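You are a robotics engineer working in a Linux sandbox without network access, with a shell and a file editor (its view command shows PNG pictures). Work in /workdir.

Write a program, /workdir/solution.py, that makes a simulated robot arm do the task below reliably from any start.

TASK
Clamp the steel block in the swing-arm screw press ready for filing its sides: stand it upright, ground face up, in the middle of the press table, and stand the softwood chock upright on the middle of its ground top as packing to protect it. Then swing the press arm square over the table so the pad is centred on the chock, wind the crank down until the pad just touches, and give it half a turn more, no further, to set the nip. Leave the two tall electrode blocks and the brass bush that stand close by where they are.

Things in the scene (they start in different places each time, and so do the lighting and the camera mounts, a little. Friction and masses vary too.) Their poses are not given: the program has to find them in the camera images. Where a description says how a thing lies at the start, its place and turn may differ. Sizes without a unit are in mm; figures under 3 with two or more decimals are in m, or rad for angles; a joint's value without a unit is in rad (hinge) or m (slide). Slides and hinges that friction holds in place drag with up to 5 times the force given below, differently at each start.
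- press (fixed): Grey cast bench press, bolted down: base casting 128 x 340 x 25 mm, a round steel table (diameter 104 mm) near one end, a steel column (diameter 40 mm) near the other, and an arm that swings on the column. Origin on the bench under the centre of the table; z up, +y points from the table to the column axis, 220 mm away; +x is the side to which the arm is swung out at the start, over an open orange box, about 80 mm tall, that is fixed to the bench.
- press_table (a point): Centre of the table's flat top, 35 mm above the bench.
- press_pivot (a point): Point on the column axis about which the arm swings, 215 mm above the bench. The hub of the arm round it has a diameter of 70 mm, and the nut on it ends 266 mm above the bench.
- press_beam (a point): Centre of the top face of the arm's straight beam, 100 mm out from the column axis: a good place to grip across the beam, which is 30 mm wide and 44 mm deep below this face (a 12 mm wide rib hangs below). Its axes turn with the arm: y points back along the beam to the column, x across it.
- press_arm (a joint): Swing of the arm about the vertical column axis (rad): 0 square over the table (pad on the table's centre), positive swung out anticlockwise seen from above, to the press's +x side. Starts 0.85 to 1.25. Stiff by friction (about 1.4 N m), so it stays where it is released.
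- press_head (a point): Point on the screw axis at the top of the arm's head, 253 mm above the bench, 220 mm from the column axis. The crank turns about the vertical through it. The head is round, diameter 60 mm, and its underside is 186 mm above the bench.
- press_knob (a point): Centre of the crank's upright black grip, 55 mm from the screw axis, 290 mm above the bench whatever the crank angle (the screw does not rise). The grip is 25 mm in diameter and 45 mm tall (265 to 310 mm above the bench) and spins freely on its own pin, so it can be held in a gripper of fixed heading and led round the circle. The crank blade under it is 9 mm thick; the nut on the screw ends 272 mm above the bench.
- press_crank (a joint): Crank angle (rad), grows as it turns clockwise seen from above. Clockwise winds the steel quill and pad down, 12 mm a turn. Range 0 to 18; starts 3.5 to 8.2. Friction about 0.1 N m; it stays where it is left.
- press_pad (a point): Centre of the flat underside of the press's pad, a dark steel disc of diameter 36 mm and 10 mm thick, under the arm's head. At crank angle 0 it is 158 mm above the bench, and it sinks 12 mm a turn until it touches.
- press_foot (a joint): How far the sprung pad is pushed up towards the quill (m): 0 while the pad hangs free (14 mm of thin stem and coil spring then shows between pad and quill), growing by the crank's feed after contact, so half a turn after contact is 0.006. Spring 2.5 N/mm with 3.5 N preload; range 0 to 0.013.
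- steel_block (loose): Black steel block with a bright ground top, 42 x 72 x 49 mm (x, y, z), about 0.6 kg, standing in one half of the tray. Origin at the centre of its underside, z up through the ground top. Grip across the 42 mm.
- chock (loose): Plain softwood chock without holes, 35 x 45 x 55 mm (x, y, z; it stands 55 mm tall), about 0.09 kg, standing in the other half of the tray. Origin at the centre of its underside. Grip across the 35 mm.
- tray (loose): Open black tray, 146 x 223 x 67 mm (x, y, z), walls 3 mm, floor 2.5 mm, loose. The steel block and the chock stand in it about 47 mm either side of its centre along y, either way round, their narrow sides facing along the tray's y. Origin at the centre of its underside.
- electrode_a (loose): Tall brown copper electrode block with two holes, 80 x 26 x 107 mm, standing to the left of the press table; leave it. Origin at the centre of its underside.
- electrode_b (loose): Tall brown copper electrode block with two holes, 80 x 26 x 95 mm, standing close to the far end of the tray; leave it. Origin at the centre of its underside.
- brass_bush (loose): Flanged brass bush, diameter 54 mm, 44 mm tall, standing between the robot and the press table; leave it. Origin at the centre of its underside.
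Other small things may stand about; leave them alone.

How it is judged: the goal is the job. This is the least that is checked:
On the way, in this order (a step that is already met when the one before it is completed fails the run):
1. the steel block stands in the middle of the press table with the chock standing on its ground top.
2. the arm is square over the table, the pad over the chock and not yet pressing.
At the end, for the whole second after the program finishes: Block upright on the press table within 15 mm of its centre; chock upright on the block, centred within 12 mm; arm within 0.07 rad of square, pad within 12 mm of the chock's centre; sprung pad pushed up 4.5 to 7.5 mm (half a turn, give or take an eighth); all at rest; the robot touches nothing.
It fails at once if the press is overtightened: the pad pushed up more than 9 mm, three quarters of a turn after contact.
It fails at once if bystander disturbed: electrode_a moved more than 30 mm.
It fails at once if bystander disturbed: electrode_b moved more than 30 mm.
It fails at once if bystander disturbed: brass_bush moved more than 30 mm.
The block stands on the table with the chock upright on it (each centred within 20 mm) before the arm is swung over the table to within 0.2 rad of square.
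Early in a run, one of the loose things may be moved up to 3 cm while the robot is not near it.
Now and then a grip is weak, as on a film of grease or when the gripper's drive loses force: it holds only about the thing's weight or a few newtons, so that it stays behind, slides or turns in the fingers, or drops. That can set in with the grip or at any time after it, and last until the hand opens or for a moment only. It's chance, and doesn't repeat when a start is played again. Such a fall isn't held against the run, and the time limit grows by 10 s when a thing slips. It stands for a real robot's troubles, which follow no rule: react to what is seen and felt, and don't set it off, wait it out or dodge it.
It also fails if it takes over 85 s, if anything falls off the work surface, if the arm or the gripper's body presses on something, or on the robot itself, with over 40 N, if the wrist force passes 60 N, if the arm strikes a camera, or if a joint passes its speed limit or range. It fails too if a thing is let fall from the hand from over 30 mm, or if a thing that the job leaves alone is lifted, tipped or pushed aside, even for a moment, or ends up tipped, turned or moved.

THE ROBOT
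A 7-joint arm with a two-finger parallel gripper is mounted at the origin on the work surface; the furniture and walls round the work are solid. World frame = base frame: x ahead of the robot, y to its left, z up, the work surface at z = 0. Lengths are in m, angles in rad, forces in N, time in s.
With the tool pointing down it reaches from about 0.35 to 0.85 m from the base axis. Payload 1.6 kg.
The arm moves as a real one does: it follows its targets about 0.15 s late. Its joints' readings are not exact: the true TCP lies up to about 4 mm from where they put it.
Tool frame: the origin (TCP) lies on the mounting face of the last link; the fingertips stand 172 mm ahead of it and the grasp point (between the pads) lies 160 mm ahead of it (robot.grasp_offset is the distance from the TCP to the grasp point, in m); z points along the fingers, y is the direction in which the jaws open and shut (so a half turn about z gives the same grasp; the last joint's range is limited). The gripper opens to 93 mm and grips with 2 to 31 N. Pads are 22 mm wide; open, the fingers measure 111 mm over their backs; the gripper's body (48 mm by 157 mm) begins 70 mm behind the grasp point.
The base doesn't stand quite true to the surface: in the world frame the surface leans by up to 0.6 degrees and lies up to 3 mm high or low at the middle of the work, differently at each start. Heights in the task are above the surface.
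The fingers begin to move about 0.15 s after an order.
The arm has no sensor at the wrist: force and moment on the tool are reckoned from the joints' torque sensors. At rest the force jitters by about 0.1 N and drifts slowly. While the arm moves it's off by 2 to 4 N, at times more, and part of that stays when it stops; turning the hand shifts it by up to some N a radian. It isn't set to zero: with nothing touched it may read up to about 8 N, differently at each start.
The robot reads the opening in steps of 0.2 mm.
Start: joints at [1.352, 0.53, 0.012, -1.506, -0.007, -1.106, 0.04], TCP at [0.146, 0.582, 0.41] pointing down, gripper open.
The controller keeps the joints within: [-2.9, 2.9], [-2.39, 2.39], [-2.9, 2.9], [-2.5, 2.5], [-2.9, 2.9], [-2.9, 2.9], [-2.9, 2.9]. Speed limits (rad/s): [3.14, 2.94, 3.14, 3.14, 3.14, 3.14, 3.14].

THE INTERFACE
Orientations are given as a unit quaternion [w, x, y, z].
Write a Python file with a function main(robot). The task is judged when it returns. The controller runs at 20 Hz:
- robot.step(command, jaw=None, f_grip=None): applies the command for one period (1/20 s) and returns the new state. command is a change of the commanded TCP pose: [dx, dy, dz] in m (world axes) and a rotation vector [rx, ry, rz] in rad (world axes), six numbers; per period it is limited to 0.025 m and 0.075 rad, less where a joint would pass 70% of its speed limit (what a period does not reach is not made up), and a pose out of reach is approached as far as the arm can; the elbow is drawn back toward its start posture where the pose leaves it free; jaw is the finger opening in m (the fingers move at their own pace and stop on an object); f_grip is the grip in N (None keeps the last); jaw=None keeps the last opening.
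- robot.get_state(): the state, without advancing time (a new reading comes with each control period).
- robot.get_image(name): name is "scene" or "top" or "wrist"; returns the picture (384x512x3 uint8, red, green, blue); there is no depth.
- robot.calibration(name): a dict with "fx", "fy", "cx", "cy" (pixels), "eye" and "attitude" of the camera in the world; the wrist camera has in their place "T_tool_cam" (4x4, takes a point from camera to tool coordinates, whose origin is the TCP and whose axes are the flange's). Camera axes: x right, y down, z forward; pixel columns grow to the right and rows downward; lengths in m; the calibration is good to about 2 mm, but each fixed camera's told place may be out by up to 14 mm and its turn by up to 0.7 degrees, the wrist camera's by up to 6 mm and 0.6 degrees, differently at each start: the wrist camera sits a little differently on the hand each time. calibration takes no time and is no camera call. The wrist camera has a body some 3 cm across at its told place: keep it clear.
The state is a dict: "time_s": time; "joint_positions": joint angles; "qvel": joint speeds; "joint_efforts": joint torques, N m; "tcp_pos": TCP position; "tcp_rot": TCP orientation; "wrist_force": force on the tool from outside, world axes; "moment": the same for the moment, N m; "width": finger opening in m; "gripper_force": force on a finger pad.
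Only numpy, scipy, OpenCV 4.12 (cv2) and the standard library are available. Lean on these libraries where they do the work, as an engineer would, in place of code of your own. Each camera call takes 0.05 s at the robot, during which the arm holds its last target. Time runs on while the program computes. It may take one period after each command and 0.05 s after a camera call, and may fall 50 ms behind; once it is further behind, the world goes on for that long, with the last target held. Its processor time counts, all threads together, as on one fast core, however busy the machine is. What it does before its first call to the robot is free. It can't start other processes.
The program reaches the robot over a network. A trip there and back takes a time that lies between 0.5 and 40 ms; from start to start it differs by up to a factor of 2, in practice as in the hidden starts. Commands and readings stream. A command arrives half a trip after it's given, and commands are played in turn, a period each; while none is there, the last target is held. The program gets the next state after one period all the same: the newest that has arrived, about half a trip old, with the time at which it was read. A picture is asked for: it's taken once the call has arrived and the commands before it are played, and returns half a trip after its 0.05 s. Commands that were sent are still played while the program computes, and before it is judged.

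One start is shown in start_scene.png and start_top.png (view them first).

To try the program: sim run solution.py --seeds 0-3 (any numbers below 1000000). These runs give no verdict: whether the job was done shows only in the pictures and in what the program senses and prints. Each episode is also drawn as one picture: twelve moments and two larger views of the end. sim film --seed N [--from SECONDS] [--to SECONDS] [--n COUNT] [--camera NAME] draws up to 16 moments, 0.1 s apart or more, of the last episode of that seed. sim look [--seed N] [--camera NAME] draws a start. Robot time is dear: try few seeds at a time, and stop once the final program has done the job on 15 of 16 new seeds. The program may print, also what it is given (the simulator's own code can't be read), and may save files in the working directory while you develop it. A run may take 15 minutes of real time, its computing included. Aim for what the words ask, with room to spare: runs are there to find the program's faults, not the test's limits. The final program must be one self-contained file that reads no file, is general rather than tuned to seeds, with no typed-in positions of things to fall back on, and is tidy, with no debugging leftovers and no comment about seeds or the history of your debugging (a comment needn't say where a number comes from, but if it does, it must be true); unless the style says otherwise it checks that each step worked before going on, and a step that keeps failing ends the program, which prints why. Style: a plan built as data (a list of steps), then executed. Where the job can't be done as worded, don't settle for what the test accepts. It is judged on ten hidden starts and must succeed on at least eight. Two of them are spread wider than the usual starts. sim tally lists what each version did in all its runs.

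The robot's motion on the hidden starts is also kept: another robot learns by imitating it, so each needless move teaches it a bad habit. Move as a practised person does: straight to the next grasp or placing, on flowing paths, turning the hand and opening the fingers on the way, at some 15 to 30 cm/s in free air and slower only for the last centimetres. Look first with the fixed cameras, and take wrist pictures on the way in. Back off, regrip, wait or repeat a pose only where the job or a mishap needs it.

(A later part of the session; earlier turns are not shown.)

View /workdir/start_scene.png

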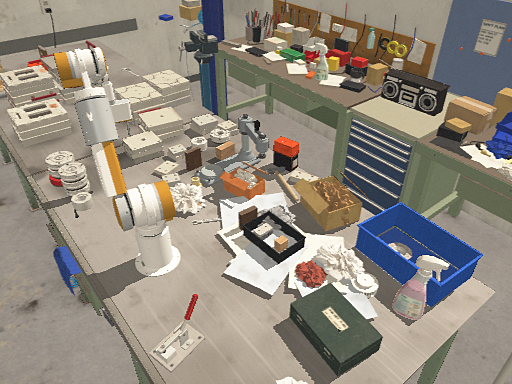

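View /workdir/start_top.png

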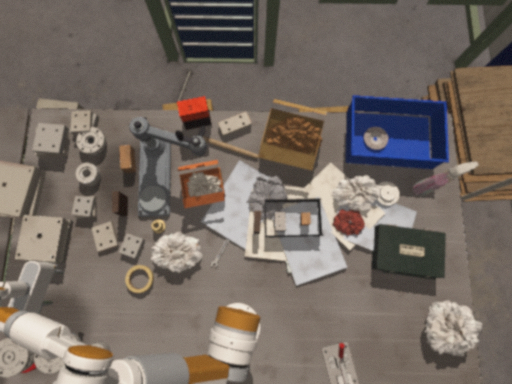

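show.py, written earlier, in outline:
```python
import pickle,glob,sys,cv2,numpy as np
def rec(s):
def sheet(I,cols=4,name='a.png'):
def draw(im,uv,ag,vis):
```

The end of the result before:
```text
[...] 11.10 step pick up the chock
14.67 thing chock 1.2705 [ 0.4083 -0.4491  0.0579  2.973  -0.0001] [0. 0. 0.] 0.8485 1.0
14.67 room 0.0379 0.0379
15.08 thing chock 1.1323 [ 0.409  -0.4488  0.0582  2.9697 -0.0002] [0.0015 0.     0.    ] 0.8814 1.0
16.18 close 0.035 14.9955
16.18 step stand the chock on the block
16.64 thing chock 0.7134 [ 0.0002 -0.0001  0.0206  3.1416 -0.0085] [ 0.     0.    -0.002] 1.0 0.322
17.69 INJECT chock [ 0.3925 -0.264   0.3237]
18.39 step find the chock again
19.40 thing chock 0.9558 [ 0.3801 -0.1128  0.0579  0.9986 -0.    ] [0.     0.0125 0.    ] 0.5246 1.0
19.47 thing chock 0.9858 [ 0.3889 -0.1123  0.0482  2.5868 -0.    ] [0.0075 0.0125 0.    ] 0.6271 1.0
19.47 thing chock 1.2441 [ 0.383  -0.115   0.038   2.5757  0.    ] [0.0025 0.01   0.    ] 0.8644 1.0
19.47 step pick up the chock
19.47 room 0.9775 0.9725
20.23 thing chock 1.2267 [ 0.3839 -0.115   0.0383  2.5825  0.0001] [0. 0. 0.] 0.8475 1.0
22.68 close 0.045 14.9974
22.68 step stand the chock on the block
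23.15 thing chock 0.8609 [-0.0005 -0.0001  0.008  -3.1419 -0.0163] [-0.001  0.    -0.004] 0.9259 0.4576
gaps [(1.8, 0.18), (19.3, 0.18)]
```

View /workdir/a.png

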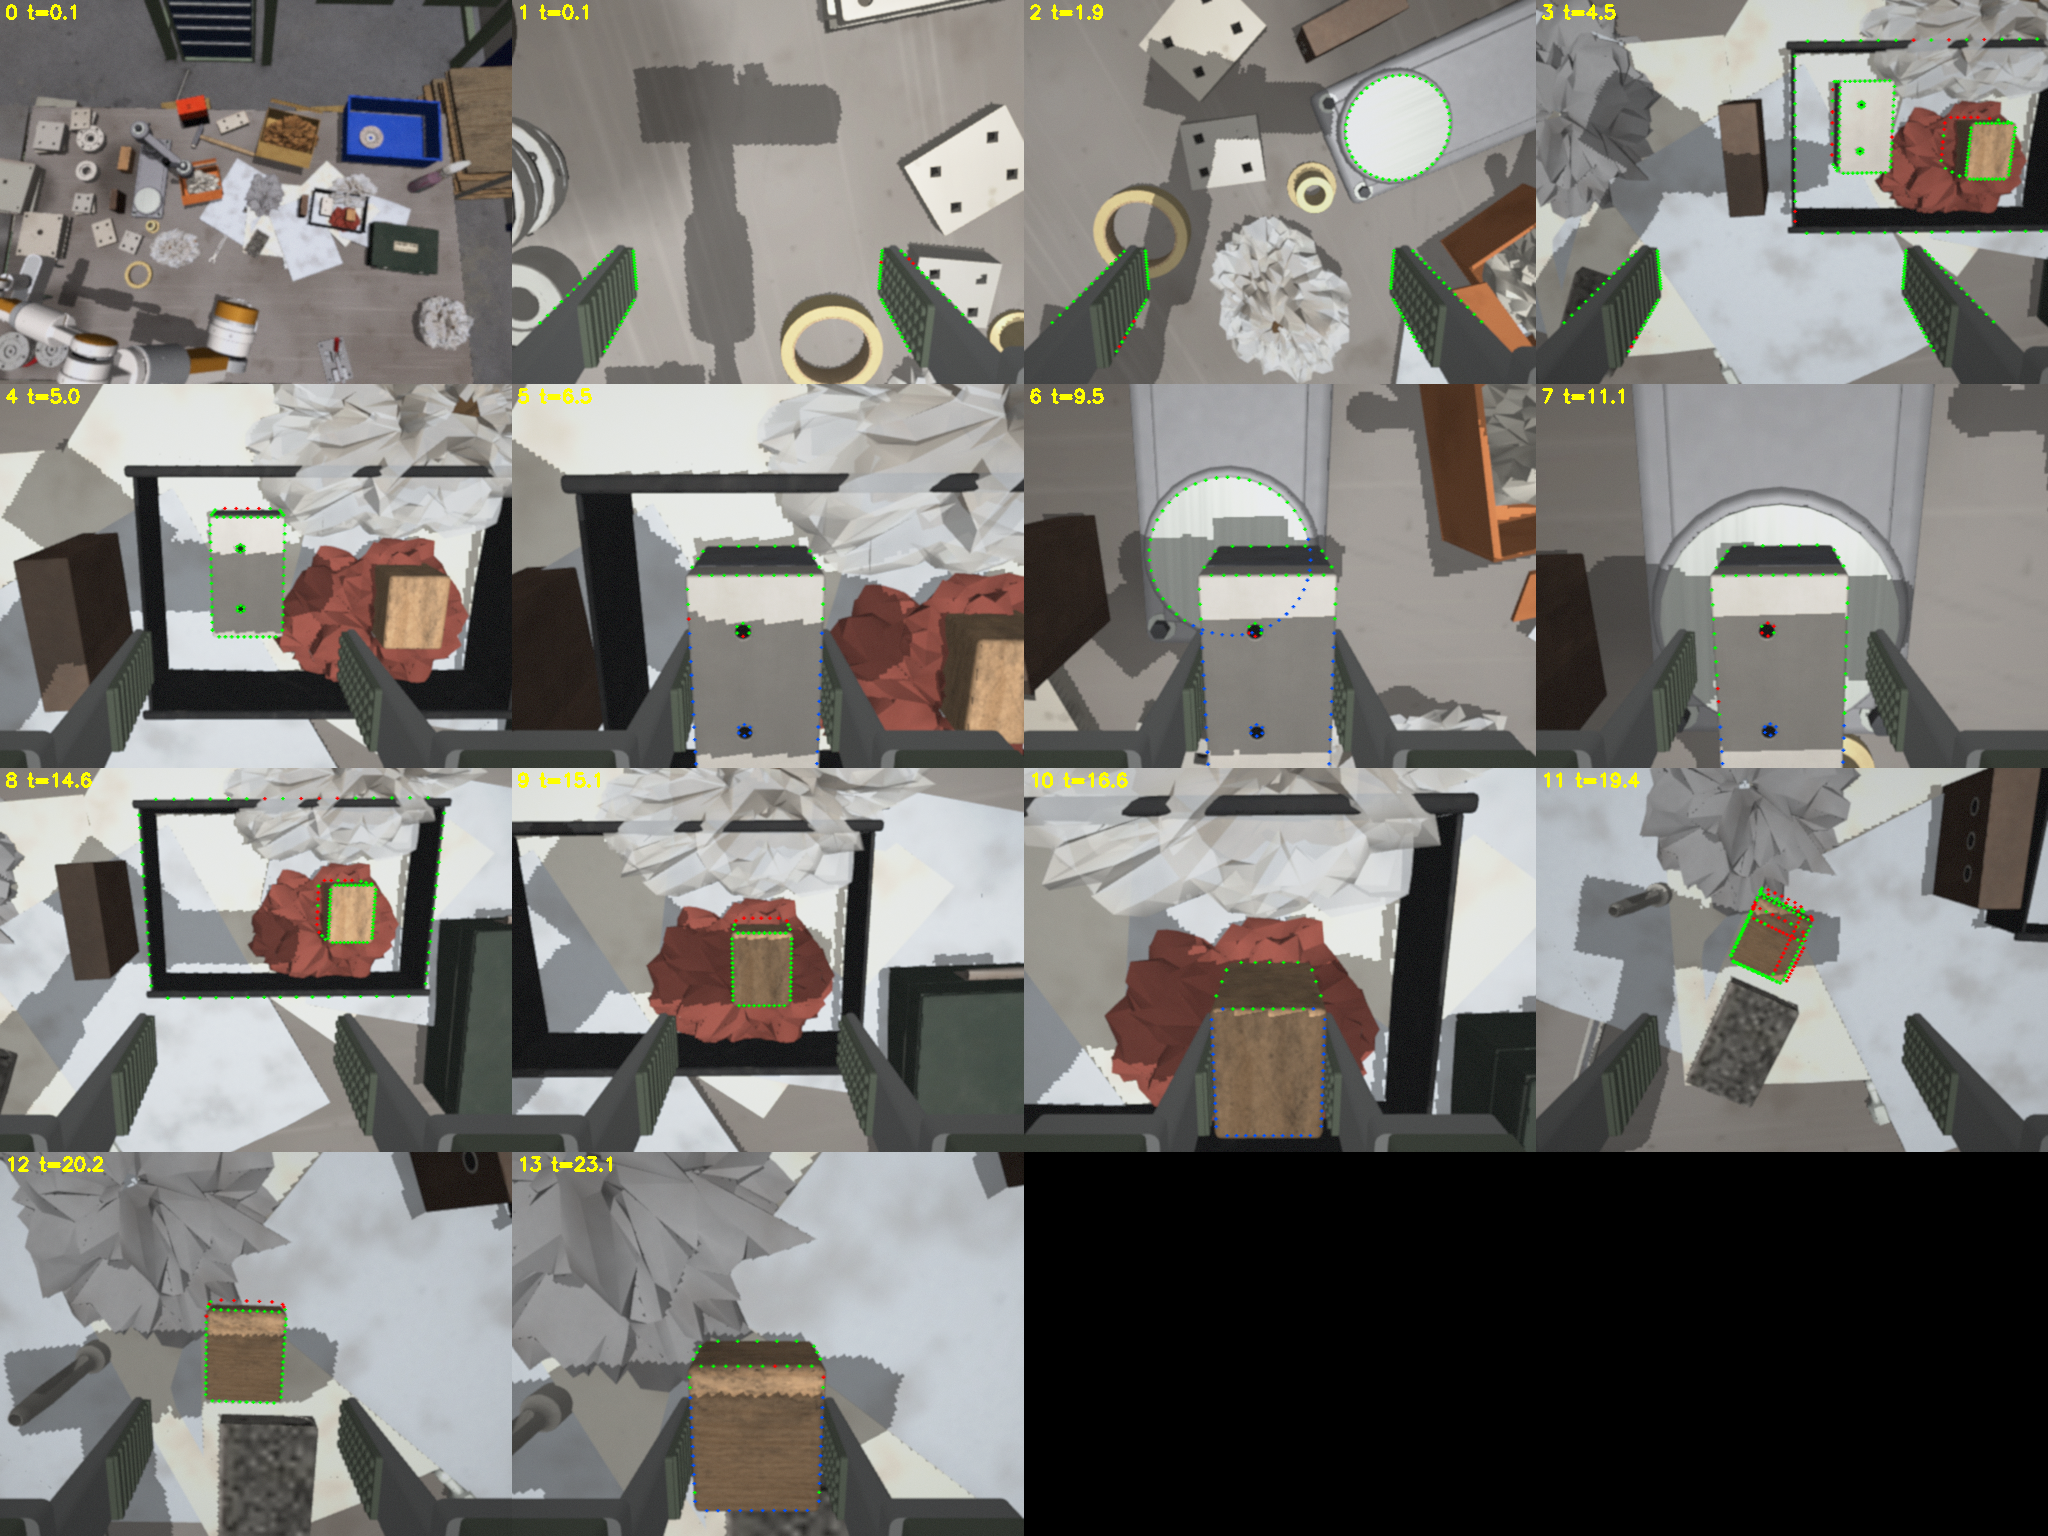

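```bash
cd /workdir; python3 - <<'E'
from show import *
R=rec(12)
for c,j,f,s in R['steps'][-75::5]: print(round(s['time_s'],2),s['tcp_pos'].round(3),s['joint_positions'].round(2))
R=rec(11)
for p in R['pics']:
    if p[2]['time_s']>33 and p[0]=='wrist': print(p[2]['tcp_pos'].round(3),p[2]['joint_positions'].round(2))
E
sim film --seed 12 --from 25.5 --to 27.95 --n 6 --camera scene
```

```bash
cd /workdir; sed -n '/^class Hand/,$p' solution.py
```

```text
24.25 [0.365 0.073 0.322] [ 0.36  0.31 -0.12 -2.19  0.06 -0.64  0.56]
24.5 [0.368 0.142 0.322] [ 0.48  0.33 -0.08 -2.15  0.04 -0.66  0.64]
24.75 [0.383 0.21  0.323] [ 0.58  0.39 -0.03 -2.05  0.02 -0.7   0.7 ]
25.0 [0.409 0.275 0.324] [ 0.63  0.46  0.01 -1.91 -0.01 -0.77  0.73]
25.25 [0.439 0.327 0.324] [ 0.65  0.53  0.03 -1.77 -0.02 -0.84  0.75]
25.5 [0.453 0.349 0.324] [ 0.67  0.57  0.04 -1.7  -0.03 -0.87  0.76]
25.75 [0.458 0.358 0.324] [ 0.67  0.59  0.04 -1.67 -0.03 -0.89  0.77]
26.0 [0.457 0.36  0.324] [ 0.69  0.59  0.03 -1.67 -0.03 -0.87  0.77]
26.25 [0.442 0.361 0.322] [ 0.76  0.57 -0.03 -1.73 -0.09 -0.77  0.84]
26.5 [0.414 0.362 0.318] [ 0.94  0.56 -0.19 -1.83 -0.21 -0.57  1.  ]
26.75 [0.38  0.362 0.303] [ 1.25  0.66 -0.52 -1.93 -0.34 -0.3   1.24]
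27.0 [0.347 0.364 0.276] [ 1.57  0.95 -0.89 -2.01 -0.28 -0.02  1.42]
27.25 [0.32  0.366 0.242] [ 1.74  1.3  -1.11 -2.06 -0.06  0.17  1.49]
27.5 [0.306 0.366 0.208] [ 1.82  1.61 -1.22 -2.06  0.17  0.22  1.53]
27.75 [0.3   0.366 0.181] [ 1.86  1.86 -1.3  -2.03  0.34  0.19  1.58]
[0.352 0.11  0.164] [ 0.51  1.38 -0.88 -2.25  2.2  -2.39 -2.89]
[0.466 0.323 0.539] [ 1.07  0.63 -0.82 -1.23  0.45 -1.46  0.41]
[0.488 0.295 0.514] [ 0.98  0.61 -0.74 -1.28  0.41 -1.39  0.38]
[0.423 0.29  0.513] [ 0.74  0.32 -0.14 -1.56  0.05 -1.27  0.7 ]
[0.351 0.111 0.164] [ 0.51  1.38 -0.88 -2.25  2.2  -2.4  -2.89]
picture: /workdir/pics/part_2_12.png
```

```text
class Hand:
    """The robot as a hand. A pose is the grasp point and the heading of the camera's side.

    The hand points down, unless it is tilted to point ahead with the camera on top.
    """

    def __init__(self, robot):
        self.robot = robot
        self.state = robot.get_state()
        self.lens = robot.calibration("wrist")
        self.mount = np.zeros(6)        # correction to the told place and turn of the camera
        self.finger_pictures = []
        self.tcp, self.attitude = self.measured()       # as commanded so far
        self.target, self.tilt = self.pose, 0.0
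        self.lifts = deque([self.force[2]], maxlen=14)
        self.velocity = np.zeros(4)
        self.jaw, self.grip = FULL_OPENING, None
        self.opening = FULL_OPENING     # before the fingers were last shut

    def measured(self):
        return np.array(self.state["tcp_pos"]), Rotation.from_quat(self.state["tcp_rot"], scalar_first=True)

    def frame(self, yaw):
        return rot_z(yaw) @ rot_vec((0, -self.tilt, 0))

    @property
    def pose(self):
        tcp, attitude = self.measured()
        axes = attitude.as_matrix()
        return np.r_[tcp + self.robot.grasp_offset * axes[:, 2], wrap(bearing(axes[:, 1]) + TURN / 4)]

    @property
    def force(self):
        return np.array(self.state["wrist_force"])

    @property
    def width(self):
        return self.state["width"]

    def step(self, target):
        self.velocity, self.target = (target - self.target) / PERIOD, np.array(target)
        frame = self.frame(target[3])
        shift = target[:3] + self.robot.grasp_offset * frame[:, 2] - self.tcp
        turn = (Rotation.from_matrix(frame @ FLIP) * self.attitude.inv()).as_rotvec()
        command = np.r_[shift, turn] / max(1, np.linalg.norm(shift) / 0.024, np.linalg.norm(turn) / 0.07)
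        self.tcp, self.attitude = self.tcp + command[:3], Rotation.from_rotvec(command[3:]) * self.attitude
        self.state = self.robot.step(command, jaw=self.jaw, f_grip=self.grip)
        self.lifts.append(self.force[2])

    def touches(self):
        """True if something has just begun to push the hand up."""
        return self.lifts[-1] - np.median(self.lifts) > 6

    def tilt_to(self, angle):
        first = self.tilt
        for u in np.linspace(0, 1, 45):
            self.tilt = first + (angle - first) * ease(u)
            self.hold()
        self.hold(5)
        # The controller does not make up what the joints could not follow.
        self.tcp, self.attitude = self.measured()
        self.hold(6)

    def hold(self, periods=1):
        for _ in range(periods):
            self.step(self.target)

    def brake(self):
        while np.linalg.norm(self.velocity[:3]) > 0.03:
            self.step(self.target + 0.6 * self.velocity * PERIOD)
        self.hold()

    def yield_to_contact(self):
        """Take the target back to where the hand is, so that it stops pressing."""
        self.step(np.r_[self.pose[:3], self.target[3]])
        self.velocity = np.zeros(4)

    def travel(self, course, yaw, aim=None, cues=(), until=None, turning=(0, 0), force_limit=30):
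        """Follow a course, turning to `yaw` except over the first and last `turning` lengths.

        aim() gives the present belief of the end pose, to which the course is bent on the way.
        Each cue (mark, action) is run once past its mark, which counts from the end if negative.
        An action that is a generator is spread over several periods, so that the hand moves on.
        Returns True at the end of the course, or False as soon as until(length to go) is true.
        """
        first_yaw, planned, free = self.target[3], np.r_[course.points[-1], yaw], self.force
        cues = sorted(((mark % course.length, action) for mark, action in cues), key=lambda cue: cue[0])
        turn_length = max(course.length - sum(turning), 0.01)
        turn_speed = TURN_RATE * turn_length / (1.5 * abs(yaw - first_yaw) + 1e-6)
        eased, bent, most = np.zeros(4), np.zeros(4), np.array([0.008, 0.008, 0.008, 0.025])
        mark, pace, work = 0.0, 0.0, iter(())
        while True:
            wanted = aim() - planned if aim else np.zeros(4)
            eased += np.clip(0.45 * (wanted - eased), -most, most)
            bent += 0.45 * (eased - bent)
            off = np.linalg.norm((wanted - bent) * (1, 1, 1, 0.04))
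            limit = course.speed(mark + 0.5 * pace * PERIOD)
            if off > 4 * MM:        # line up before going down beside things
                limit = min(limit, max(course.length - mark - 0.05, 0) / 0.3)
            if turning[0] <= mark < turning[0] + turn_length:
                limit = min(limit, turn_speed)
            pace = np.clip(limit, pace - 2 * ACCELERATION * PERIOD, pace + ACCELERATION * PERIOD)
            mark = min(mark + pace * PERIOD, course.length)
            turned = first_yaw + (yaw - first_yaw) * ease((mark - turning[0]) / turn_length)
            self.step(np.r_[course.point(mark), turned] + bent)
            if np.linalg.norm(self.force - free) > force_limit:
                self.yield_to_contact()
                raise StepFailed("the hand ran into something")
            if until and until(course.length - mark):
                return False
            if next(work, True) is None:
                continue
            if cues and mark >= cues[0][0]:
                work = cues.pop(0)[1]() or work
                next(work, None)
            elif mark >= course.length and off < 0.5 * MM:
                return True

    def go_to_height(self, z, speed=CRUISE, until=None):
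        course = Course(np.array([self.target[:3], at_height(self.target, z)]), speed)
        return self.travel(course, self.target[3], until=until)

    def close(self, width, grip):
        """Shut the fingers; true if they stop on something of the given width and press on it."""
        self.opening, self.jaw, self.grip = self.jaw, 0.0, grip
        self.hold(5)
        for _ in range(30):
            before = self.width
            self.hold()
            if abs(self.width - before) < 0.3 * MM:
                break
        dbg('close', self.width, self.state['gripper_force'])
        return self.grips(width) and self.state["gripper_force"] > 0.5 * grip

    def grips(self, width):
        return abs(self.width - width) < 4 * MM

    def open(self):
        """Open the fingers as they were, and wait until they are clear of what they held."""
        clear = min(self.width + 6 * MM, self.opening - 2 * MM)
        self.jaw = self.opening
        for _ in range(20):
            self.hold()
            if self.width > clear:
                break

    def camera(self, mount):
        told = np.array(self.lens["T_tool_cam"])
        return told[:3, 3] + mount[:3], told[:3, :3] @ rot_vec(mount[3:])

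    def calibrate(self, image):
        """Find how the camera sits on the hand from the open fingers, in the mean of the pictures so far."""
        self.finger_pictures.append(np.float32(image))
        eye, axes = self.camera(np.zeros(6))
        view = View(sum(self.finger_pictures) / len(self.finger_pictures), self.lens, eye, axes)
        fingers = finger_edges()

        def model(mount):
            true_eye, true_axes = self.camera(mount)
            turn = axes @ true_axes.T
            return moved(fingers, turn, eye - turn @ true_eye)

        shifts = np.vstack([grid(8 * MM, 1 * MM) + z * UP for z in fan(7.5 * MM, 1.5 * MM)])
        start = np.r_[-shifts[view.match(fingers, shifts).argmax()], 0, 0, 0]
        fit = refine(view, model, start, np.zeros(6), spread(*[0.003] * 3, *[0.004] * 3))
        dbg('mount', fit.values * 1e3, fit.support)
        if fit.holds(0.5):
            self.mount = fit.values

    def look(self):
        """Take a wrist picture; returns it in the world frame and in the upright hand frame."""
        before = self.state
        image = self.robot.get_image("wrist")
        self.state = after = self.robot.get_state()
        if len(self.finger_pictures) < 3 and self.width > FULL_OPENING - MM:
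            self.calibrate(image)
        span = max(after["time_s"] - before["time_s"], 0.04)
        share, velocity = 1 - PICTURE_AGE / span, np.subtract(after["tcp_pos"], before["tcp_pos"]) / span
        first, last = (Rotation.from_quat(state["tcp_rot"], scalar_first=True) for state in (before, after))
        tool = rot_vec(share * (last * first.inv()).as_rotvec()) @ first.as_matrix()
        tcp = before["tcp_pos"] + share * span * velocity
        eye, axes = self.camera(self.mount)
        view = View(image, self.lens, tcp + tool @ eye, tool @ axes, velocity)
        local = view.in_frame(tool @ FLIP, tcp + self.robot.grasp_offset * tool[:, 2])
        dbg('look', view, local, before, after, self.mount)
        for side in (-1, 1):
            local.hide(np.array([(x, side * (self.width / 2 + y * MM), z * MM) for x in (-0.012, 0.012)
                                 for y, z in ((-1, -9), (8, -9), (-1, 58), (11, 58))]))
        local.hide(np.array([(x, y, 0.056) for x in (-0.03, 0.012) for y in (-0.09, 0.09)]))
        return view, local


# ---------------------------------------------------------------- the job

class Job:
    GRASP_HEIGHT = 33 * MM      # of the grasp point above a thing's underside
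    CARRY_HEIGHT = 160 * MM     # of the grasp point: the load clears the electrodes
    HEAD_BERTH = 190 * MM       # hand to screw axis: the camera clears the knob
    OVER_KNOB = 370 * MM        # height from which the camera takes in the whole crank
    BEAM_RADIUS = 118 * MM      # as far out as the gripper's body clears the knob
    PLAY = 26 * MM              # by which the fingers open wider than what they take

    def __init__(self, robot):
        self.robot = robot
        self.hand = Hand(robot)
        self.block = Thing("block", (72 * MM, 42 * MM, 49 * MM), grip=31, holes=((-18.2, 4), (18.2, 4)))
        self.chock = Thing("chock", (45 * MM, 35 * MM, 55 * MM), grip=15, wooden=True)
        self.touch_angle = (PAD_AT_ZERO - TABLE_TOP - self.block.height - self.chock.height) / FEED
        self.press = self.tray = self.chock_side = None
        self.table_seen = self.nip_set = False

    # -------- where things are

    def survey(self):
        """Find the press, the tray and the chock's half of it in the overhead picture."""
        lens = self.robot.calibration("top")
        view = View(self.robot.get_image("top"), lens, np.array(lens["eye"]),
                    Rotation.from_quat(lens["attitude"], scalar_first=True).as_matrix())
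        self.hand.look()
        self.press, self.tray = Press(view), spot_tray(view)
        self.chock_side = 1
        self.sort_out_tray(view)
        dbg('survey', self.press.values, self.tray, self.chock_side)

    def surveyed(self):
        return self.chock_side is not None

    def slot(self, thing, side):
        """The pose of a thing in the middle of one half of the tray."""
        middle = self.tray[:3] + side * TRAY_SLOT * heading(self.tray[3] + TURN / 4)
        yaw = self.tray[3] + (thing.width > thing.length) * TURN / 4
        return np.r_[middle + (TRAY_FLOOR + thing.height) * UP, yaw, 0]

    def sort_out_tray(self, view):
        """The chock is in the half that shows more wood, and the block in the other."""
        wood = {side: sample(view.wood, view.project(self.slot(self.chock, side)[:3] + grid(0.04, 0.003))).mean()
                for side in (1, -1)}
        dbg('wood', wood)
        if wood[-self.chock_side] > wood[self.chock_side] + 0.01:
            self.chock_side *= -1
        self.chock.pose = self.slot(self.chock, self.chock_side)
        self.block.pose = self.slot(self.block, -self.chock_side)

    def look_into_tray(self, thing):
        """Find the tray and what is still in it afresh, since any of them may have been moved."""
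        view = self.hand.look()[0]
        yield
        fit = fit_tray(view, self.tray, 0.045)
        if fit.holds(0.4):
            self.tray = fit.values
        if not self.chock.seen and self.block.where == "tray":
            self.sort_out_tray(view)
        elif not thing.seen:
            thing.pose = self.slot(thing, self.chock_side * (1 if thing is self.chock else -1))
        for each in (self.block, self.chock):
            if each.where == "tray":
                yield
                each.look(view, 0.039, 0.24)
        self.choose_grasp(thing)

    def ground(self, point, thing):
        """The height of what the thing would rest on at a point."""
        if thing is self.chock and flat(point - self.block.pose[:3]) < 30 * MM:
            return self.block.pose[2]
        if flat(point - self.tray[:3]) > flat(point - self.press.table):
            return self.press.ground(point)
        in_tray = np.all(abs((point - self.tray[:3]) @ rot_z(self.tray[3]))[:2] < TRAY[:2] / 2)
        return self.tray[2] + TRAY_FLOOR * in_tray

    def find_again(self, thing):
        """Look from above for a thing that was missed or dropped, round where it should have landed."""
        hand, landing = self.hand, thing.pose[:3]
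        if hand.tilt:
            hand.go_to_height(0.21)
            hand.tilt_to(0.0)
        hand.jaw = FULL_OPENING
        for height, reach in ((0.21, 0.09), (0.31, 0.17)):
            here, above = hand.target[:3], at_height(landing, height)
            hand.travel(Course(rounded(here, [(at_height(here, max(here[2], 0.19)), 0.06)], above)), hand.target[3])
            hand.hold(2)
            levels = {round(self.ground(landing + shift, thing) / 0.003) * 0.003 for shift in grid(reach, 0.02)}
            if thing.look_around(hand.look()[0], landing, reach, levels):
                break
        else:       # it may lie under a rag: feel for it
            thing.pose[2] = self.ground(landing, thing) + thing.height
        if thing is self.block and not thing.upright:
            raise GiveUp("the block has fallen on its side")
        if flat(thing.pose[:3] - self.press.head) < 0.15:
            raise GiveUp(f"the {thing.name} has fallen under the press arm, where the hand cannot go")
        thing.where = "seat" if thing.seen and self.on_seat(thing) else "found"

    def seat(self, thing):
        return self.press.table if thing is self.block else self.block.pose[:3]

    def on_seat(self, thing):
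        off = thing.pose[:3] - thing.height * UP - self.seat(thing)
        return thing.upright and flat(off) < 8 * MM and abs(off[2]) < 16 * MM

    def round_the_head(self, start, end, z):
        """The waypoint, if one is needed, that leads past the swung-out head on the robot's side."""
        gate = at_height(self.press.head - self.HEAD_BERTH * heading(self.press.square), z)
        (x0, y0, _), (x1, y1, _) = (np.array([start, end]) - gate) @ rot_z(self.press.square)
        return [(gate, 0.15)] if y0 * y1 < 0 and (x0 * y1 - x1 * y0) / (y1 - y0) > 0 else []

    # -------- block and chock

    def choose_grasp(self, thing):
        """Open the fingers as far as the room beside the thing allows, turning to its other sides if need be."""
        x, y, _ = (TRAY / 2 - 3 * MM) / MM
        walls = [line((x, -y, 0), (x, y, 0), 50), line((-x, y, 0), (x, y, 0), 35)]
        obstacles = [moved(np.vstack(walls), rot_z(self.tray[3] + turn), self.tray[:3]) for turn in (0, np.pi)]
        other = self.chock if thing is self.block else self.block
        if other.where == "tray":
            obstacles.append(moved(other.edges(other.pose, other.pose[:3] + UP), other.turn(other.pose), other.pose[:3]))
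        room, other_room = thing.room(np.vstack(obstacles)[:, :3])
        dbg('room', room, other_room)
        if room < 17 * MM and other_room > room and thing.seen:
            thing.swap_sides()
            room = other_room
        play = np.clip(2 * (room - 13 * MM), 8 * MM, self.PLAY if thing.seen else 40 * MM)
        self.hand.jaw = min(thing.width + play, FULL_OPENING)

    def bite(self, thing):
        """How far below its top a thing is gripped."""
        return max(thing.height - self.GRASP_HEIGHT, 12 * MM)

    def pick(self, thing):
        hand, press = self.hand, self.press

        def grasp():
            nonlocal yaw
            yaw += wrap(thing.pose[3] - yaw, np.pi)
            if abs(yaw - bearing(thing.pose)) > WRIST_RANGE:
                yaw -= np.pi * np.sign(yaw - bearing(thing.pose))
            return np.r_[thing.pose[:3] - self.bite(thing) * UP, yaw]

        def look_at_table():
            view, before = hand.look()[0], press.table
            yield
            self.table_seen = press.look_at_table(view, 0.04)
            drift = at_height(press.table - before, 0)      # the overhead camera's error
            self.tray[:3] += drift
            thing.pose[:3] += drift

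        def look_closely():
            thing.look(hand.look()[0], *((0.006, 0.06) if thing.seen else (0.018, 0.18)))

        yaw = press.square + 0.3 * bearing(thing.pose)
        here, end = hand.target[:3], grasp()
        over = end[:3] + 0.21 * UP
        cues = [(-0.085, look_closely)]
        if thing.where == "found":
            self.choose_grasp(thing)
            end = grasp()
            waypoints = [(at_height(end, here[2] - 0.02), 0.06)]
        elif self.table_seen:
            waypoints = [(at_height(here, max(here[2], 0.19)), 0.07), *self.round_the_head(here, over, 0.22), (over, 0.13)]
        else:
            lookout = at_height(press.table - 0.08 * heading(press.square), 0.33)
            waypoints = [(lookout, 0.2), *self.round_the_head(lookout, over, 0.32), (over, 0.13)]
            cues.append((np.linalg.norm(lookout - here) - 0.015, look_at_table))
        if thing.where == "tray":
            cues.append((-0.21, lambda: self.look_into_tray(thing)))
        path = rounded(here, waypoints, end[:3])
        try:
            if thing.where == "tray":
                hand.travel(Course(path), end[3], grasp, cues, turning=(0.05, 0.22))
            elif not hand.travel(Course(path, creep=0.05, creep_speed=0.03), end[3], grasp, cues,
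                                 lambda to_go: to_go < 0.06 and hand.touches(), turning=(0, 0.09)):
                hand.yield_to_contact()
                raise StepFailed(f"a finger came down on something beside the {thing.name}")
            self.take_hold(thing.name, thing.width, thing.grip)
        except StepFailed:
            thing.where = "lost"
            raise
        thing.where = "hand"
        thing.in_hand = np.array([0, 0, self.bite(thing), wrap(thing.pose[3] - hand.target[3]), 0])

    def take_hold(self, name, width, grip):
        """Close the fingers, once more if they are on the thing but the grip is weak."""
        for _ in range(2):
            if self.hand.close(width, grip):
                return
            missed = not self.hand.grips(width)
            self.hand.open()
            if missed:
                break
        raise StepFailed(f"the fingers have no firm hold of the {name}")

    def carry(self, thing, seat, yaw, look_at_seat):
        """Carry a thing to seat(), lower it until it is felt to rest there, and let go.

        A thing that lies on its side with its top end free is stood up by tilting the hand.
        """
        hand, depth, last = self.hand, 10 * MM, self.hand.pose

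        def load():
            return thing.corners(thing.in_hand) @ hand.frame(yaw).T

        def end_pose():
            return np.r_[seat() - at_height(load().mean(0), load()[:, 2].min() + depth), yaw]

        def look_at_load():
            thing.look_in_hand(hand.look()[1])

        def look_ahead():
            view, local = hand.look()
            thing.look_in_hand(local)
            yield
            local.hide(thing.corners(thing.in_hand, 2 * MM))
            look_at_seat(view)

        def check_grip(_):
            nonlocal last
            before, last = last, hand.pose
            if not hand.grips(thing.width):
                thing.pose, thing.where = np.r_[last + 2 * (last - before) + (0, 0, 0, thing.in_hand[3]), 0], "lost"
                raise StepFailed(f"the {thing.name} slipped out of the fingers")

        def down(to_go):
            check_grip(to_go)
            return to_go < 0.045 and hand.touches()

        here, end = hand.target[:3], end_pose()
        above = at_height(end, max(self.CARRY_HEIGHT, end[2] + 0.07))
        waypoints = [(at_height(here, max(self.CARRY_HEIGHT, here[2] + 0.04)), 0.05),
                     *self.round_the_head(here, above, self.CARRY_HEIGHT)]
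        cues = [(0.06, look_at_load), (-0.085, look_ahead)]
        if thing.length == thing.size[2] and not hand.tilt:
            hand.travel(Course(rounded(here, waypoints, above)), yaw, None, cues[:1], check_grip, (0.09, 0))
            hand.tilt_to(TURN / 4)
        if hand.tilt:
            end = end_pose()
            path, cues = rounded(hand.target[:3], [(end[:3] + 0.05 * UP, 0.02)], end[:3]), []
        else:
            path = rounded(here, waypoints + [(above, 0.05)], end[:3])
        if (hand.travel(Course(path, creep=depth + 2 * MM), yaw, end_pose, cues, down, (0.09, 0.1))
                and hand.go_to_height(hand.target[2] - 0.025, CREEP, down)):
            raise StepFailed(f"there is nothing to be felt under the {thing.name}")
        dbg('touch', hand.pose - end_pose() - (0, 0, depth, 0))
        hand.yield_to_contact()
        top = hand.pose[2] + load()[:, 2].min() + thing.height
        thing.pose, thing.where = np.r_[at_height(seat(), top), yaw + thing.in_hand[3], 0], "lost"
        hand.open()
        hand.hold()
        if not hand.tilt and thing.look(hand.look()[0], 0.012, 0.06):
            thing.where = "found"

    def place(self, thing):
        def look_at_table(view):
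            self.table_seen |= self.press.look_at_table(view, 0.012 if self.table_seen else 0.04)

        def look_at_block(view):
            if self.block.look(view, 0.033, 0.12) and not self.on_seat(self.block):
                self.block.where = "lost"
                raise StepFailed("the block is no longer in the middle of the table")

        # The long sides of block and chock lie along the press.
        yaw = self.press.square + (thing.width > thing.length) * TURN / 4
        self.carry(thing, lambda: self.seat(thing), yaw, look_at_table if thing is self.block else look_at_block)
        if thing.where != "found" or not self.on_seat(thing):
            thing.where = "lost"
            return
        if thing is self.block:     # touch tells the table's height better than the pictures do
            self.press.values[2] = thing.pose[2] - thing.height - TABLE_TOP
        thing.where = "seat"

    def put_chock_back(self):
        slot = self.slot(self.chock, self.chock_side)
        self.carry(self.chock, lambda: slot[:3] - self.chock.height * UP, wrap(slot[3], np.pi), lambda view: None)
        self.chock.where = "tray"

    def hand_free_for_block(self):
        return self.block.where == "seat" or self.chock.where != "hand"

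    # -------- arm and crank

    def swing(self):
        hand, press = self.hand, self.press
        sightings = []

        def grasp():
            point = press.point("arm", (0, -self.BEAM_RADIUS, BEAM_TOP - 12 * MM))
            return np.r_[point, press.square + press.values[Press.ARM]]

        def look():
            view = hand.look()[0]
            yield
            view.hide(np.vstack([thing.corners(thing.pose, 2 * MM) for thing in (self.block, self.chock)]))
            sightings.append(press.look_at_arm(view))
            if sightings == [False, False]:
                raise StepFailed("the press arm is not to be seen")

        here, end = hand.target[:3], grasp()
        hand.jaw = BEAM_WIDTH + self.PLAY + 6 * MM
        waypoints = [(at_height(here, self.OVER_KNOB), 0.13), (at_height(end, self.OVER_KNOB), 0.08)]
        hand.travel(Course(rounded(here, waypoints, end[:3])), end[3], grasp, [(-0.16, look), (-0.08, look)],
                    turning=(0.05, 0.17))
        self.take_hold("beam", BEAM_WIDTH, 31)
        try:
            self.lead_arm()
        finally:
            hand.yield_to_contact()
            hand.open()

    def lead_arm(self):
        """Lead the beam round the column, running ahead of it by as much as the robot yields."""
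        hand, press = self.hand, self.press
        start, free, first = hand.target, hand.force, press.values[Press.ARM]
        column = press.point("arm", (0, 0, BEAM_TOP - 12 * MM))
        radius = start[:3] - column
        periods, lead = int(14 + 22 * abs(first)), 0.0
        for period in range(1, periods + 20):
            turn = -first * ease(period / periods) - lead
            hand.step(np.r_[column + rot_z(turn) @ radius, start[3] + turn])
            angle = first + wrap(bearing(hand.pose[:3] - column) - bearing(radius))
            press.values[Press.ARM] = angle
            lead += 0.15 * (angle - first * (1 - ease((period - LAG / PERIOD) / periods)))
            dbg('swing', turn, (hand.force - free) @ rot_z(hand.pose[3]), hand.width, angle, lead)
            if np.linalg.norm(hand.force - free) > 52:
                raise StepFailed("the arm is too stiff to swing")
            if not hand.grips(BEAM_WIDTH):
                raise StepFailed("the beam forced the fingers open")
            if period >= periods and abs(angle) < 0.004:
                break
        press.turned_to(Press.ARM, angle)

    def arm_square(self):
        return abs(self.press.values[Press.ARM]) < 0.03 or self.press.crank_about > self.touch_angle

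    def wind(self):
        """Wind to half a turn past the angle at which the pad meets the stack of block and chock."""
        hand, press = self.hand, self.press
        goal = self.touch_angle + TURN / 2

        def grasp(angle=None):
            values = press.values if angle is None else np.r_[press.values[:Press.CRANK], angle]
            return np.r_[press.point("crank", (CRANK_LENGTH, 0, KNOB_TOP - 16 * MM), values), press.square]

        def look(last):
            view = hand.look()[0]
            yield
            if not press.look_at_crank(view) and last:
                raise StepFailed("the crank is not to be seen")
            if not self.arm_square():
                raise StepFailed("the arm is not square over the table")

        def knob_lost(to_go):
            press.crank_about = goal - np.sign(goal - first) * to_go / CRANK_LENGTH
            dbg('wind', press.crank_about, (hand.force - free) @ rot_z(hand.pose[3]), hand.width)
            return not hand.grips(KNOB_WIDTH)

        here, end = hand.target[:3], grasp()
        waypoints = [(at_height(here, self.OVER_KNOB + 0.01), 0.05), (at_height(end, self.OVER_KNOB + 0.01), 0.05)]
        hand.travel(Course(rounded(here, waypoints, end[:3])), end[3], grasp,
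                    [(-0.1, lambda: look(False)), (-0.055, lambda: look(True))])
        self.take_hold("knob", KNOB_WIDTH, 15)
        first, free = press.values[Press.CRANK], hand.force
        ring = np.array([grasp(angle)[:3] for angle in np.linspace(first, goal, 400)])
        try:
            if not hand.travel(Course(ring + hand.target[:3] - ring[0], speed=0.15), hand.target[3], until=knob_lost):
                raise StepFailed("the knob slipped out of the fingers")
        finally:
            press.turned_to(Press.CRANK, press.crank_about)
            hand.open()
        hand.go_to_height(KNOB_TOP + 0.045)
        if not press.look_at_crank(hand.look()[0]):
            raise StepFailed("the crank is not to be seen")
        if abs(press.values[Press.CRANK] - goal) > 0.3:
            raise StepFailed("the crank is not at the half turn")
        self.nip_set = True


@dataclass
class Step:
    name: str
    action: Callable
    done: Callable


def make_plan(job):
    def stand(thing, seat):
        return [Step(f"find the {thing.name} again", lambda: job.find_again(thing), lambda: thing.where != "lost"),
                Step(f"pick up the {thing.name}", lambda: job.pick(thing), lambda: thing.where in ("hand", "seat")),
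                Step(f"stand the {thing.name} on the {seat}", lambda: job.place(thing), lambda: thing.where == "seat")]

    return [Step("find the press and the tray", job.survey, job.surveyed),
            Step("put the chock back to free the hand", job.put_chock_back, job.hand_free_for_block),
            *stand(job.block, "table"),
            *stand(job.chock, "block"),
            Step("swing the arm over the table", job.swing, job.arm_square),
            Step("wind the pad down and set the nip", job.wind, lambda: job.nip_set)]


def execute(plan, hand):
    """Always take the first step that is not done, so that a mishap leads back to the step that mends it."""
    tries = Counter()
    while step := next((step for step in plan if not step.done()), None):
        tries[step.name] += 1
        if tries[step.name] > TRIES:
            print(f"Giving up: could not {step.name} in {TRIES} tries.")
            return
        dbg('step', step.name)
        try:
            step.action()
        except GiveUp as reason:
            print(f"Giving up: {reason}.")
            return
        except StepFailed as failure:
            hand.brake()
            print(f"Could not {step.name}: {failure}.")
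    print("Done: the block is clamped.")


def main(robot):
    job = Job(robot)
    execute(make_plan(job), job.hand)
    return job
```

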